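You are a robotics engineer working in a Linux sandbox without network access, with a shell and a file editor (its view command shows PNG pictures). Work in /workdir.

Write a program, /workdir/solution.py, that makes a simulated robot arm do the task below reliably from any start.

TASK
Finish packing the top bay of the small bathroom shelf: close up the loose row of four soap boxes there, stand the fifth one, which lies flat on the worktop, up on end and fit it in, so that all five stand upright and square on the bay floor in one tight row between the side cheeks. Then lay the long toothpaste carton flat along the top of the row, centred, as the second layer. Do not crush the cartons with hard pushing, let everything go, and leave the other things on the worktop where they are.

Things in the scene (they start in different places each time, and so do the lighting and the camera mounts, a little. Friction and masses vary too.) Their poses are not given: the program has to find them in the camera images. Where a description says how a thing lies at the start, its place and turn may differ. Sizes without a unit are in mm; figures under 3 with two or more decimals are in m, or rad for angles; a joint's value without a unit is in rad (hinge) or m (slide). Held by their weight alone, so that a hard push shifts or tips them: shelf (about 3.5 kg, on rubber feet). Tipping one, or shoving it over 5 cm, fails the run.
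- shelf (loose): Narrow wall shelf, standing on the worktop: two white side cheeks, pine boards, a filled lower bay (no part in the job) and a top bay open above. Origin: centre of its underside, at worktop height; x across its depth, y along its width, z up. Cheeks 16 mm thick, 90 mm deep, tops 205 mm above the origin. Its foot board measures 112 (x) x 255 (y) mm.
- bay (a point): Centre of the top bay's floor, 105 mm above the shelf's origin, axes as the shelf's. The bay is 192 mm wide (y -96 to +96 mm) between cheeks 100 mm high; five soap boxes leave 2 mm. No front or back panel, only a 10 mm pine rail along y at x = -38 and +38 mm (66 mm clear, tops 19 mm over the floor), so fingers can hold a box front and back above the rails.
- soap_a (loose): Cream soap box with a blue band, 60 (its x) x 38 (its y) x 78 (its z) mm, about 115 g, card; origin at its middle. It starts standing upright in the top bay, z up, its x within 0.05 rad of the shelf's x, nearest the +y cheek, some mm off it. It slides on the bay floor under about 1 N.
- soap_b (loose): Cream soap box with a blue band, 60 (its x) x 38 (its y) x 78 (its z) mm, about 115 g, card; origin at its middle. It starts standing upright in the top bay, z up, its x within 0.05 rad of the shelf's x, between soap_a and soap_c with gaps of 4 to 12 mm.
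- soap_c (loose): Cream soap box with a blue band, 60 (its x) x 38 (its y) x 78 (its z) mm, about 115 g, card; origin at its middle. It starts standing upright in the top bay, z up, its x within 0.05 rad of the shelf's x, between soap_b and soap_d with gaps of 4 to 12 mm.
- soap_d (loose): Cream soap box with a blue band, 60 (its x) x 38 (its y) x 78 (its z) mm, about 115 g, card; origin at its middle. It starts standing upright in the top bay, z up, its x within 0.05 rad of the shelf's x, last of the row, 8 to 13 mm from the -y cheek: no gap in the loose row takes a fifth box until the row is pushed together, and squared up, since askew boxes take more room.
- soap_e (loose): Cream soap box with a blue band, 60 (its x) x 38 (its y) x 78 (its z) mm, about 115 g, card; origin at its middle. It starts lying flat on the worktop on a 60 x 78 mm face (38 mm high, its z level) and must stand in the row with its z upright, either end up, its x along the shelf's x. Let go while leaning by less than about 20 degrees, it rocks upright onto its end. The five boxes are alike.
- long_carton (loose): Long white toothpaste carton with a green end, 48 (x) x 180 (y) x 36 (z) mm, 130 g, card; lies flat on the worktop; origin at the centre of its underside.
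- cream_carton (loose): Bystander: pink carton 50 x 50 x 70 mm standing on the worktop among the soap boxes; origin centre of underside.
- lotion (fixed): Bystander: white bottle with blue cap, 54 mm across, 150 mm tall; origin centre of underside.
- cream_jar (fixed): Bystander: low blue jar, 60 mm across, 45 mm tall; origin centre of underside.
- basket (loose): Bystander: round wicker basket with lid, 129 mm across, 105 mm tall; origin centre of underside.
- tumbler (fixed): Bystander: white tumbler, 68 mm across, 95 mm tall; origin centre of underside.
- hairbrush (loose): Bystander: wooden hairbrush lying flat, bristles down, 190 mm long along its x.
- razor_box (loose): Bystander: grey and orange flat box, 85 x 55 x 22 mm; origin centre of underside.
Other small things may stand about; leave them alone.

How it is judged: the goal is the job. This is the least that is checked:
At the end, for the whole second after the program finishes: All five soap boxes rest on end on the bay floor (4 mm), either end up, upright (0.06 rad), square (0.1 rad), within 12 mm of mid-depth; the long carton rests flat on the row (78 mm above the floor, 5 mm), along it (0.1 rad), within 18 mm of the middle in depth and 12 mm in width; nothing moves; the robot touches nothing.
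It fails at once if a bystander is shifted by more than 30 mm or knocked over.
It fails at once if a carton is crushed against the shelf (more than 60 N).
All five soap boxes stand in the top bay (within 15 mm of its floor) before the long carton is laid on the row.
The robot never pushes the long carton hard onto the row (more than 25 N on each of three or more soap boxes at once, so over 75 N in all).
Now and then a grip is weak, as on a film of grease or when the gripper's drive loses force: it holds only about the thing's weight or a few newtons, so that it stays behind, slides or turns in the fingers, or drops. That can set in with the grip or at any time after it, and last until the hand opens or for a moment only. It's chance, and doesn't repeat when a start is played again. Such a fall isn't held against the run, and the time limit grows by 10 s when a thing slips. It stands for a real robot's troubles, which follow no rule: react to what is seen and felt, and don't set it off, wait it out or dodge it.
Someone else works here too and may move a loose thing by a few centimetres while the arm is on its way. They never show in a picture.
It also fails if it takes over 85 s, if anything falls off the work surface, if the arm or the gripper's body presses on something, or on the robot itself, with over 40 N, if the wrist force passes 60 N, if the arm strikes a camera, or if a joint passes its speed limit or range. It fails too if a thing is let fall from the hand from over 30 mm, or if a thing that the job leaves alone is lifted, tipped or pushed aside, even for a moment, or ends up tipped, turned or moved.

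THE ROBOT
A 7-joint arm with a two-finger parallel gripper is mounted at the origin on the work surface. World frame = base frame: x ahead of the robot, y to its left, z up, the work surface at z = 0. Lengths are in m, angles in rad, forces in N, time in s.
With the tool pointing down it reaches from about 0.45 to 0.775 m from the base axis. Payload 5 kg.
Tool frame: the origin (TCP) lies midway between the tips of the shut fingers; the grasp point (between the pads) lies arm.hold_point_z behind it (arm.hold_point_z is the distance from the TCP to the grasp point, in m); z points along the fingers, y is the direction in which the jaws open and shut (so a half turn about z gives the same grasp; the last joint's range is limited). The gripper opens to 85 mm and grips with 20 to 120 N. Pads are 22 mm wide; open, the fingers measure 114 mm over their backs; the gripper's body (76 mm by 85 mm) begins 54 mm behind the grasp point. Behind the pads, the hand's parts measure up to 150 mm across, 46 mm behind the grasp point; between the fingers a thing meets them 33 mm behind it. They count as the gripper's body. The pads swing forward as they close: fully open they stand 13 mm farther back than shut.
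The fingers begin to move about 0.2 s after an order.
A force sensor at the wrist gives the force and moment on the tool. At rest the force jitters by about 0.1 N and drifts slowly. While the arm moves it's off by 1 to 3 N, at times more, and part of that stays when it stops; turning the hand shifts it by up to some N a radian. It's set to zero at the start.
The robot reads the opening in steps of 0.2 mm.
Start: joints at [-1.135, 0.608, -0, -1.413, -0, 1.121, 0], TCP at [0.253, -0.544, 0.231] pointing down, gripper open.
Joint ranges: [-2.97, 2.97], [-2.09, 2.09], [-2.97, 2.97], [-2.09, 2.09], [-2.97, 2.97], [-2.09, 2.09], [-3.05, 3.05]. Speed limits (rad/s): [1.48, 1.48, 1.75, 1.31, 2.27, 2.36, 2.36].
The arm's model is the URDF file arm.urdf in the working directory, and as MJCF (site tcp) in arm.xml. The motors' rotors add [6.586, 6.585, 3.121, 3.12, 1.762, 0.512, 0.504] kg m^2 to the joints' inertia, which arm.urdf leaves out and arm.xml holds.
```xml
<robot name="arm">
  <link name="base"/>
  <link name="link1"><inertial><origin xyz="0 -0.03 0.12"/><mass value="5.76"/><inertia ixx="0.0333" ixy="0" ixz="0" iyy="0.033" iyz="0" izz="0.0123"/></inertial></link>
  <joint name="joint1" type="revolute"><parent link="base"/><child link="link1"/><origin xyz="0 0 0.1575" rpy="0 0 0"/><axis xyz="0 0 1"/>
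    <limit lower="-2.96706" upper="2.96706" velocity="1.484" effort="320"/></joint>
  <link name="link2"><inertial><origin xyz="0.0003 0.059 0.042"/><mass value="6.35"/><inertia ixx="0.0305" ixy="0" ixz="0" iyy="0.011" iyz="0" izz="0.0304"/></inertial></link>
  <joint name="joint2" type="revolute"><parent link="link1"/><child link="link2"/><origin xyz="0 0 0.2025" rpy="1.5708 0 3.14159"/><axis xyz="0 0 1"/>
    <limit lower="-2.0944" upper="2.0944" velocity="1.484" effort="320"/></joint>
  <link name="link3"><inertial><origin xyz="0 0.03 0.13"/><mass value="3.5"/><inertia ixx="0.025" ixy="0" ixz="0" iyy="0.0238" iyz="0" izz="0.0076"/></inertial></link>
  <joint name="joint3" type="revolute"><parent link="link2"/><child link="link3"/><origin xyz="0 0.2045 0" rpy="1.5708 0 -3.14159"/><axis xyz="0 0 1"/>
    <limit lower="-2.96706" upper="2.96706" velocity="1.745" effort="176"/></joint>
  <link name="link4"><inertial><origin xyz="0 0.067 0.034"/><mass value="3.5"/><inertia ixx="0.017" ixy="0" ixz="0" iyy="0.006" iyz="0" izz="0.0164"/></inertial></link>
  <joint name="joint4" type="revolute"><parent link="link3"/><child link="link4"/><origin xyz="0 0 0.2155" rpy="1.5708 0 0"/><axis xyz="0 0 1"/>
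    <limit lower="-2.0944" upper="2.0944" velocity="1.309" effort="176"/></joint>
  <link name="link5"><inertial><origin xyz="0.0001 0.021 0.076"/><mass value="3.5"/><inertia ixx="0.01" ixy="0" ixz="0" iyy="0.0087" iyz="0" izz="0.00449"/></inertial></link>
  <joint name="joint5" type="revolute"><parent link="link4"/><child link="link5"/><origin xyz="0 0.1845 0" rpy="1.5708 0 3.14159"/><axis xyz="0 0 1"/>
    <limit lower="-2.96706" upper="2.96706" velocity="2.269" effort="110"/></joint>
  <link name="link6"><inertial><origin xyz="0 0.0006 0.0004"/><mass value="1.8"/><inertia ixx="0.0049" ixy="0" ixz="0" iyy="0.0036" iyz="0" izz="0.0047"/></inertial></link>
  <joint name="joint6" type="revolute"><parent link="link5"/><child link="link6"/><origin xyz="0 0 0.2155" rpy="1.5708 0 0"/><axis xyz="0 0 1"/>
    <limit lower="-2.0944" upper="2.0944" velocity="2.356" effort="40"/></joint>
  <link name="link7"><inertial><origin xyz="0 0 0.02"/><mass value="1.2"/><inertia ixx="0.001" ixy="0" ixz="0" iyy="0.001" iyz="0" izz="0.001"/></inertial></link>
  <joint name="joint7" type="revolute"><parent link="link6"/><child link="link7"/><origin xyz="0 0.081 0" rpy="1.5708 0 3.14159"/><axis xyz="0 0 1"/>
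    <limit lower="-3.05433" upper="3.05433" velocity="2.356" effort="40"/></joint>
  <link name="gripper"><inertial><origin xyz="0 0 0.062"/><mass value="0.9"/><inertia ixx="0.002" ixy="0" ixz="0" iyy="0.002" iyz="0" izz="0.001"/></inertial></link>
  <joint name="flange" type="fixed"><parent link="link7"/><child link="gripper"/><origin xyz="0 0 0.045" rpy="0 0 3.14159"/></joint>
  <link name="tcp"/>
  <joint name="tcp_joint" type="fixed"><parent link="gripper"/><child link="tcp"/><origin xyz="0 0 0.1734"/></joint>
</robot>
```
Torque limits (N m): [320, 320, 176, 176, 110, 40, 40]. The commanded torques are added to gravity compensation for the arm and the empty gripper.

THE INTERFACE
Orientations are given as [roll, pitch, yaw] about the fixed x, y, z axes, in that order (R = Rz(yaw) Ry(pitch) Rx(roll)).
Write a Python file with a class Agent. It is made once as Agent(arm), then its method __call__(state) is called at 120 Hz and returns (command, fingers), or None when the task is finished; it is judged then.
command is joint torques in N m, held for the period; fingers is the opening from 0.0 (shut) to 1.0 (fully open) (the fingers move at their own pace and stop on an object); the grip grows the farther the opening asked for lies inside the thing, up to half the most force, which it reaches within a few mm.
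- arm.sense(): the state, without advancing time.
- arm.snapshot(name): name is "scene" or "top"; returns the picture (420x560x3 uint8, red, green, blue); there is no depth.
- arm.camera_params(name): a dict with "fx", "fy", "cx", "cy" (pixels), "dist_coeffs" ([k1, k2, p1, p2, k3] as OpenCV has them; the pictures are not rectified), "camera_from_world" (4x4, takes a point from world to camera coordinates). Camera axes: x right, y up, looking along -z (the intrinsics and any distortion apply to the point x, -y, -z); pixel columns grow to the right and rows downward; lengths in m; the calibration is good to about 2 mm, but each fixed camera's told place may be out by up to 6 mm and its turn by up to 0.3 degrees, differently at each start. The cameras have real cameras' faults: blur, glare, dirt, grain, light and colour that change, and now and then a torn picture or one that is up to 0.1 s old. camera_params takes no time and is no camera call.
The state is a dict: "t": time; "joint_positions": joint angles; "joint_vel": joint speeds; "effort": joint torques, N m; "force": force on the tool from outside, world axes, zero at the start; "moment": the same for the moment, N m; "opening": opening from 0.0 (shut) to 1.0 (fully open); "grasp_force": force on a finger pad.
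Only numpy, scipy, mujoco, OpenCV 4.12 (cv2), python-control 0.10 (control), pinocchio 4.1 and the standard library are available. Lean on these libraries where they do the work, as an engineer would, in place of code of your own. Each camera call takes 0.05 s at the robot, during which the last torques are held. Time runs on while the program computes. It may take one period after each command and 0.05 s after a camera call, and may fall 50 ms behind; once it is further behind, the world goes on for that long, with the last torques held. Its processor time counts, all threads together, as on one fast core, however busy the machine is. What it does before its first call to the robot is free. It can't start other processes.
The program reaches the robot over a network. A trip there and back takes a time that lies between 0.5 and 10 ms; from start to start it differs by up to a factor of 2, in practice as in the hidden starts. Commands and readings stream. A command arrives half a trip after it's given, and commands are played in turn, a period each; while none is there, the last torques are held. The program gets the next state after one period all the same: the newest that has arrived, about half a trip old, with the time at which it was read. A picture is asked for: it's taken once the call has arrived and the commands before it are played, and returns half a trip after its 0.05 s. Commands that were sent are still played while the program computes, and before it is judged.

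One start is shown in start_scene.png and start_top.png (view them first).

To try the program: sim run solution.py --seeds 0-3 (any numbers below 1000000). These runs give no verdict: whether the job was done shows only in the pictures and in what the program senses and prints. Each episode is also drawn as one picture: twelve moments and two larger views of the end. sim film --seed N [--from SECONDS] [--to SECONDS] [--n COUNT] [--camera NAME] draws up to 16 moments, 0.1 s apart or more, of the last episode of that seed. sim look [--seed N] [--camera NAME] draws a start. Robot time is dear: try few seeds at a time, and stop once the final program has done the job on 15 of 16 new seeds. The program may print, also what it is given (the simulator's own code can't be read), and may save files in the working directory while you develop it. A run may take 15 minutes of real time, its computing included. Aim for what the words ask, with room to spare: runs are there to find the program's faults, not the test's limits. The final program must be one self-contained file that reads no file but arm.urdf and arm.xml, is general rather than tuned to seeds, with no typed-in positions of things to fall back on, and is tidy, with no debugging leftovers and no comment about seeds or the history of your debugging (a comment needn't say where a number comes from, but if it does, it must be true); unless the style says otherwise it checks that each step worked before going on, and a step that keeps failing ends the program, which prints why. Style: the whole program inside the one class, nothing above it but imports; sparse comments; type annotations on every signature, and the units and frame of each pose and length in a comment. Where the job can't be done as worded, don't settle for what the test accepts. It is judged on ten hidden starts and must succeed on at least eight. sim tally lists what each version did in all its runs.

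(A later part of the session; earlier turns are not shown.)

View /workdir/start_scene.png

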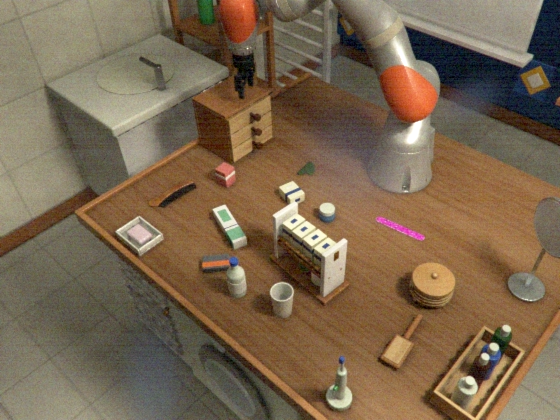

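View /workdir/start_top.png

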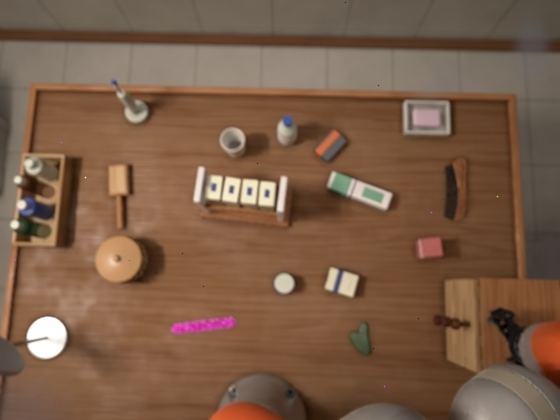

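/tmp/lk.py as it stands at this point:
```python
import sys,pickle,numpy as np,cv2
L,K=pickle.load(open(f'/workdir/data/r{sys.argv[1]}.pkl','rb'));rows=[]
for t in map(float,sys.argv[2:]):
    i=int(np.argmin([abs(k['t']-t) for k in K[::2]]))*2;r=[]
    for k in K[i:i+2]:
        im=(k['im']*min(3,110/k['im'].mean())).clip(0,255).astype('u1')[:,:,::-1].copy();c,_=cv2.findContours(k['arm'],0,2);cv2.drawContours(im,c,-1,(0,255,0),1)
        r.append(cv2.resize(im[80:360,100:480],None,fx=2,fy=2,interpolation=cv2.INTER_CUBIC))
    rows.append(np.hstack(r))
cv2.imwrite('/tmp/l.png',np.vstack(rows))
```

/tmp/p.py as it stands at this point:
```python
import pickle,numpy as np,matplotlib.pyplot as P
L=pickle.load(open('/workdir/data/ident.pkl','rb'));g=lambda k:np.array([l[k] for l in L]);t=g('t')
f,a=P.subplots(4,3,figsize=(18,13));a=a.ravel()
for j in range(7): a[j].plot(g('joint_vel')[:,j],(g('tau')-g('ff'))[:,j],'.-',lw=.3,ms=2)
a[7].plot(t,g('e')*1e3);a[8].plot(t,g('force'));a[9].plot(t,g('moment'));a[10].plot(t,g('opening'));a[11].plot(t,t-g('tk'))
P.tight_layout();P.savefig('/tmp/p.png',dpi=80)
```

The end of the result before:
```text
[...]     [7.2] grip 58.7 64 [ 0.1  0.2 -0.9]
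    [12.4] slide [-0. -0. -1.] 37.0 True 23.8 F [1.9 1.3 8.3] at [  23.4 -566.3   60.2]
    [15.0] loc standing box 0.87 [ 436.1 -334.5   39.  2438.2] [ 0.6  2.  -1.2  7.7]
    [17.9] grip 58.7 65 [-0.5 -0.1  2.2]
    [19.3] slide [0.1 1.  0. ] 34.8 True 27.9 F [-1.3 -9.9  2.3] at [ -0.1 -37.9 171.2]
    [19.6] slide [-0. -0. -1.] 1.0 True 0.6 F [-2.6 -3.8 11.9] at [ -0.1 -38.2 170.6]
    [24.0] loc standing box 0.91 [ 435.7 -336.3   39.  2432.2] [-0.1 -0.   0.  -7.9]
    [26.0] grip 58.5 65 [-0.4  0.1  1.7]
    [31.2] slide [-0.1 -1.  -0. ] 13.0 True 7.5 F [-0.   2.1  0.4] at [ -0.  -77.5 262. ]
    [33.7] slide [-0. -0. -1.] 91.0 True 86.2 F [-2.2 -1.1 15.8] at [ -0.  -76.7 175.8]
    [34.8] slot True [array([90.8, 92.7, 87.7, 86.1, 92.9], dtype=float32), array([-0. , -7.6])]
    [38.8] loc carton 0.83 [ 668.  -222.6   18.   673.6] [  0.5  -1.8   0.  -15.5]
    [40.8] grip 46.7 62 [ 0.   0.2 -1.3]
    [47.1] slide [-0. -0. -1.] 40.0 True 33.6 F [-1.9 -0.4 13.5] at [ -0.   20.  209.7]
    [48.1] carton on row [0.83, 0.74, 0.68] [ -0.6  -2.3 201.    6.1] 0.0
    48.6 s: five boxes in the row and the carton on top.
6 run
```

```bash
cd /workdir; grep -E "^seed . *:|\] shelf|calib" /tmp/out.txt | cut -c1-130; python /tmp/lk.py 90838041 46.5 53.4;  cp /tmp/l.png /tmp/l1.png; python /tmp/lk.py 90836625 7.7 27.1
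```

View /tmp/l1.png

```text
seed 2: ran (55.17 s, 2.97 s of it while the program computed)
    [0.2] shelf 0.84 [ 532.8  232.4    0.  -202.8] [ 71.1  25.1 -21.2 -67.1] [0.9]
    [0.2] shelf 0.84 [ 531.9  231.4    0.  -202.9] [ 71.3  25.4 -21.1 -67. ] [0.9]
    [17.8] calib [('top', array([ 0.1, -2.7,  3.5]))]
    [17.8] calib [('scene', array([0.5, 0.2, 3.5]))]
    [17.8] shelf 0.88 [ 532.2  229.7    0.  -197.5] [ 70.3  23.9 -22.2 -68. ] [0.4]
    [18.5] shelf 0.88 [ 532.2  229.7    0.  -197.8] [ 70.4  23.9 -22.  -68. ] [0.4]
    [23.4] shelf 0.76 [ 532.1  229.4    0.  -199.9] [ 75.1  36.9  -1.7 -40. ] [0.1]
    [23.4] calib [('scene', array([-0.1,  0. ,  0. ]))]
    [23.4] shelf 0.77 [ 532.1  229.5    0.  -198.9] [ 75.1  37.2  -1.7 -40.1] [-0.]
    [30.2] shelf 0.7 [ 531.9  229.8    0.  -200.9] [ 74.4  36.7  -1.7 -40.3] [0.4]
    [36.2] shelf 0.86 [ 532.4  229.8    0.  -195.3] [ 74.6  37.   -1.9 -41. ] [-0.]
    [49.9] shelf 0.64 [ 531.3  229.4    0.  -212.3] [ 72.6  34.7   1.4 -40.  -76.9] [1.6 2.4]
seed 3: ran (38.0 s, 5.42 s of it while the program computed)
    [0.2] shelf 0.78 [630.5 183.7   0.   47.9] [ 69.8  22.5 -21.8 -67.1] [-1.2]
    [0.2] shelf 0.79 [630.6 184.2   0.   46.4] [ 69.8  22.7 -21.7 -67. ] [-1.1]
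    [20.1] calib [('top', array([-0.7,  3. ,  0.2]))]
    [20.1] calib [('scene', array([0.5, 0.1, 0.2]))]
    [20.1] shelf 0.89 [630.3 187.1   0.   50.7] [ 69.2  22.  -22.2 -67.9] [-1.5]
    [20.8] shelf 0.89 [630.4 187.    0.   50.8] [ 69.2  22.  -22.3 -67.9] [-1.6]
    [26.2] shelf 0.8 [629.8 186.7   0.   43.5] [ 75.7  36.9  -0.6 -39.1] [1.]
    [26.2] calib [('scene', array([-0.2, -0. ,  0. ]))]
    [26.2] shelf 0.8 [629.6 186.7   0.   43.4] [ 75.7  36.8  -0.6 -39.3] [1.1]
    [27.1] shelf 0.8 [629.6 186.9   0.   43.1] [ 75.3  36.6  -0.8 -39.3] [1.1]
    [29.7] shelf 0.79 [629.5 186.8   0.   39.2] [ 75.5  36.7  -0.7 -39.2] [1.4]
    [33.6] shelf 0.79 [629.4 186.9   0.   40.9] [ 75.7  37.   -0.9 -38.8] [0.2]
    [33.6] calib [('scene', array([0., 0., 0.]))]
    [33.6] shelf 0.8 [629.4 186.9   0.   42. ] [ 75.7  37.   -0.9 -38.8] [0.1]
    [34.4] shelf 0.79 [629.4 186.9   0.   40.9] [ 75.8  37.1  -0.9 -39. ] [0.1]
    [35.2] shelf 0.79 [629.4 186.9   0.   41.4] [ 75.9  37.1  -1.  -38.7] [0.2]
    [36.2] shelf 0.8 [629.4 186.9   0.   41.2] [ 75.8  37.   -1.  -38.8] [0.2]
seed 4: ran (47.9 s, 3.16 s of it while the program computed)
    [0.2] shelf 0.82 [ 679.8   81.     0.  -211.7] [ 70.6  25.5 -19.5 -64.4] [0.7]
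    [0.2] shelf 0.83 [ 681.6   83.5    0.  -211.1] [ 70.9  25.8 -19.2 -64.3] [0.9]
    [14.4] calib [('top', array([ 3. , -3.2,  3.4]))]
    [14.4] calib [('scene', array([0.4, 0.4, 3.4]))]
    [14.4] shelf 0.78 [ 683.9   81.5    0.  -203.6] [ 73.1  25.6 -19.9 -64.9] [0.1]
    [15.3] shelf 0.78 [ 683.9   81.4    0.  -203.6] [ 73.1  25.8 -19.5 -64.5] [0.4]
    [20.4] shelf 0.71 [ 684.1   82.1    0.  -202.6] [ 74.6  38.4   1.3 -38.3] [-1.4]
    [20.4] calib [('scene', array([ 1.3, -0.3,  0. ]))]
    [20.4] shelf 0.71 [ 684.8   82.2    0.  -202.1] [ 74.5  39.3  -0.5 -38. ] [-1.4]
    [27.9] shelf 0.62 [ 684.7   81.9    0.  -205.7] [ 75.4  39.    0.6 -38. ] [-1.7]
    [33.9] shelf 0.72 [ 684.1   80.8    0.  -209.3] [ 73.8  39.5   1.8 -37.8] [-1.2]
    [42.6] shelf 0.57 [ 684.    81.2    0.  -207.9] [ 75.1  40.2   2.2 -37.  -73.8] [-1.  -0.2]
seed 5: ran (47.37 s, 2.96 s of it while the program computed)
    [0.2] shelf 0.87 [ 545.5  227.5    0.  -106.9] [ 69.3  26.4 -19.8 -67.2] [0.2]
    [0.2] shelf 0.87 [ 547.4  230.7    0.  -105. ] [ 69.2  26.4 -19.6 -67.1] [0.1]
    [15.3] calib [('top', array([-2.7, -1. , -0.7]))]
    [15.3] calib [('scene', array([ 0.1, -0. , -0.7]))]
    [15.3] shelf 0.88 [ 545.   230.6    0.  -102.9] [ 69.3  25.6 -20.4 -67.9] [0.3]
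    [16.0] shelf 0.89 [ 545.2  230.7    0.  -101.7] [ 69.2  25.4 -20.6 -68.2] [0.1]
    [20.9] shelf 0.76 [545.7 230.5   0.  -97.5] [ 74.9  36.1  -1.5 -40.2] [-0.8]
    [20.9] calib [('scene', array([-0.1,  0. ,  0. ]))]
    [20.9] shelf 0.77 [545.6 230.6   0.  -97.1] [ 74.7  36.   -1.7 -40.3] [-0.7]
    [27.1] shelf 0.71 [ 545.3  231.4    0.  -102.7] [ 73.7  35.2  -2.2 -41. ] [-0.1]
    [33.1] shelf 0.85 [545.5 230.7   0.  -98.9] [ 74.8  36.1  -2.1 -41. ] [-0.4]
    [42.1] shelf 0.67 [ 545.9  230.3    0.  -104.1] [ 75.9  34.2  -3.9 -40.6 -79. ] [4.  4.1]
seed 6: ran (45.85 s, 3.02 s of it while the program computed)
    [0.2] shelf 0.81 [617.8 134.1   0.  -65.2] [ 71.8  24.1 -18.7 -67.2] [-0.3]
    [0.2] shelf 0.83 [617.1 134.    0.  -64.4] [ 71.8  24.  -18.7 -67.2] [-0.5]
    [14.1] calib [('top', array([-1.4,  1.8,  1.7]))]
    [14.1] calib [('scene', array([-0.1, -0.1,  1.7]))]
    [14.1] shelf 0.85 [615.7 135.4   0.  -63.9] [ 71.   23.8 -19.5 -67.7] [-0.2]
    [14.9] shelf 0.84 [615.7 135.4   0.  -64.4] [ 71.   23.8 -19.4 -67.8] [-0.4]
    [20.1] shelf 0.7 [615.4 135.2   0.  -66.6] [ 77.4  38.6   0.8 -36.7] [-1.]
    [20.1] calib [('scene', array([ 1.3, -0.1,  0. ]))]
    [20.1] shelf 0.71 [616.  135.2   0.  -68.3] [ 77.3  38.4   1.6 -36.9] [-1.]
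    [27.6] shelf 0.72 [616.  135.2   0.  -69.3] [ 77.1  38.8   0.6 -36.2] [-0.8]
    [33.5] shelf 0.76 [616.7 135.3   0.  -59.4] [ 76.6  38.5   1.8 -37.5] [-1.7]
    [40.6] shelf 0.66 [616.4 135.5   0.  -65.8] [ 76.4  38.2   1.4 -35.2 -73.5] [-2.9 -1.3]
seed 7: ran (49.92 s, 2.88 s of it while the program computed)
    [0.2] shelf 0.86 [ 488.2  230.3    0.  -131.3] [ 72.5  24.9 -21.  -65.2] [0.6]
    [0.2] shelf 0.87 [ 490.1  231.2    0.  -132.6] [ 72.6  24.8 -20.9 -65.1] [0.6]
    [15.0] calib [('top', array([-0.7, -2. ,  1.2]))]
    [15.0] calib [('scene', array([ 0.7, -0. ,  1.2]))]
    [15.0] shelf 0.87 [ 490.   229.8    0.  -132.9] [ 72.3  24.5 -21.3 -65.8] [0.7]
    [15.8] shelf 0.87 [ 490.   229.8    0.  -133.1] [ 72.4  24.5 -21.3 -65.8] [0.7]
    [20.7] shelf 0.78 [ 489.9  229.9    0.  -136.1] [ 76.4  37.4   0.5 -38.4] [-1.6]
    [20.7] calib [('scene', array([ 1.7, -0.2,  0. ]))]
    [20.7] shelf 0.78 [ 490.9  229.9    0.  -137.1] [ 76.4  37.5   0.8 -38.5] [-1.6]
    [28.8] shelf 0.74 [ 490.8  229.8    0.  -140.1] [ 76.8  37.6   1.  -38.4] [-1.3]
    [34.8] shelf 0.83 [ 491.1  230.     0.  -138.8] [ 76.5  37.6  -0.  -39.4] [-1.3]
    [44.7] shelf 0.74 [ 490.9  229.6    0.  -134.5] [ 76.5  37.7   0.  -37.6 -76.3] [-1.5  1.7]
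```

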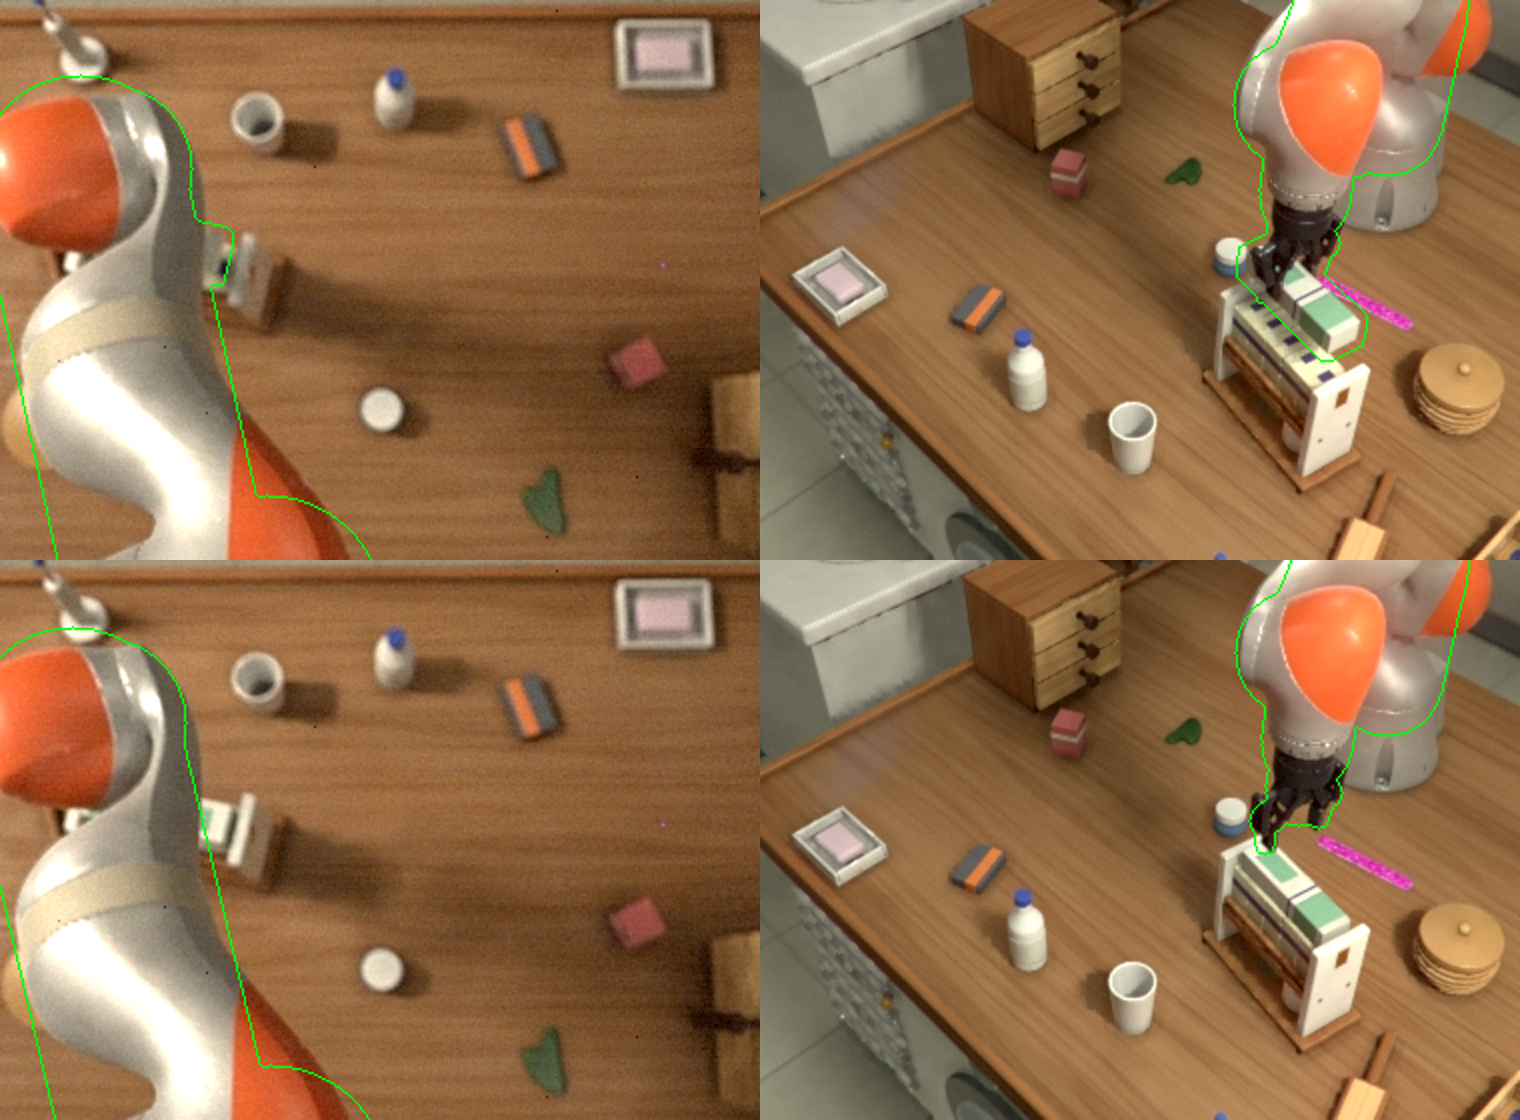

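```bash
cd /workdir; python - <<'E'
import pickle,numpy as np,matplotlib.pyplot as P
f,x=P.subplots(4,1,figsize=(15,10))
for a,i in zip(x,['90838041','90836625','90829066','96961284']):
    L,_=pickle.load(open(f'data/r{i}.pkl','rb'));a.plot(L[:,0],L[:,9:16]);a.grid()
P.tight_layout();P.savefig('/tmp/p.png',dpi=75)
E
```

View /tmp/p.png

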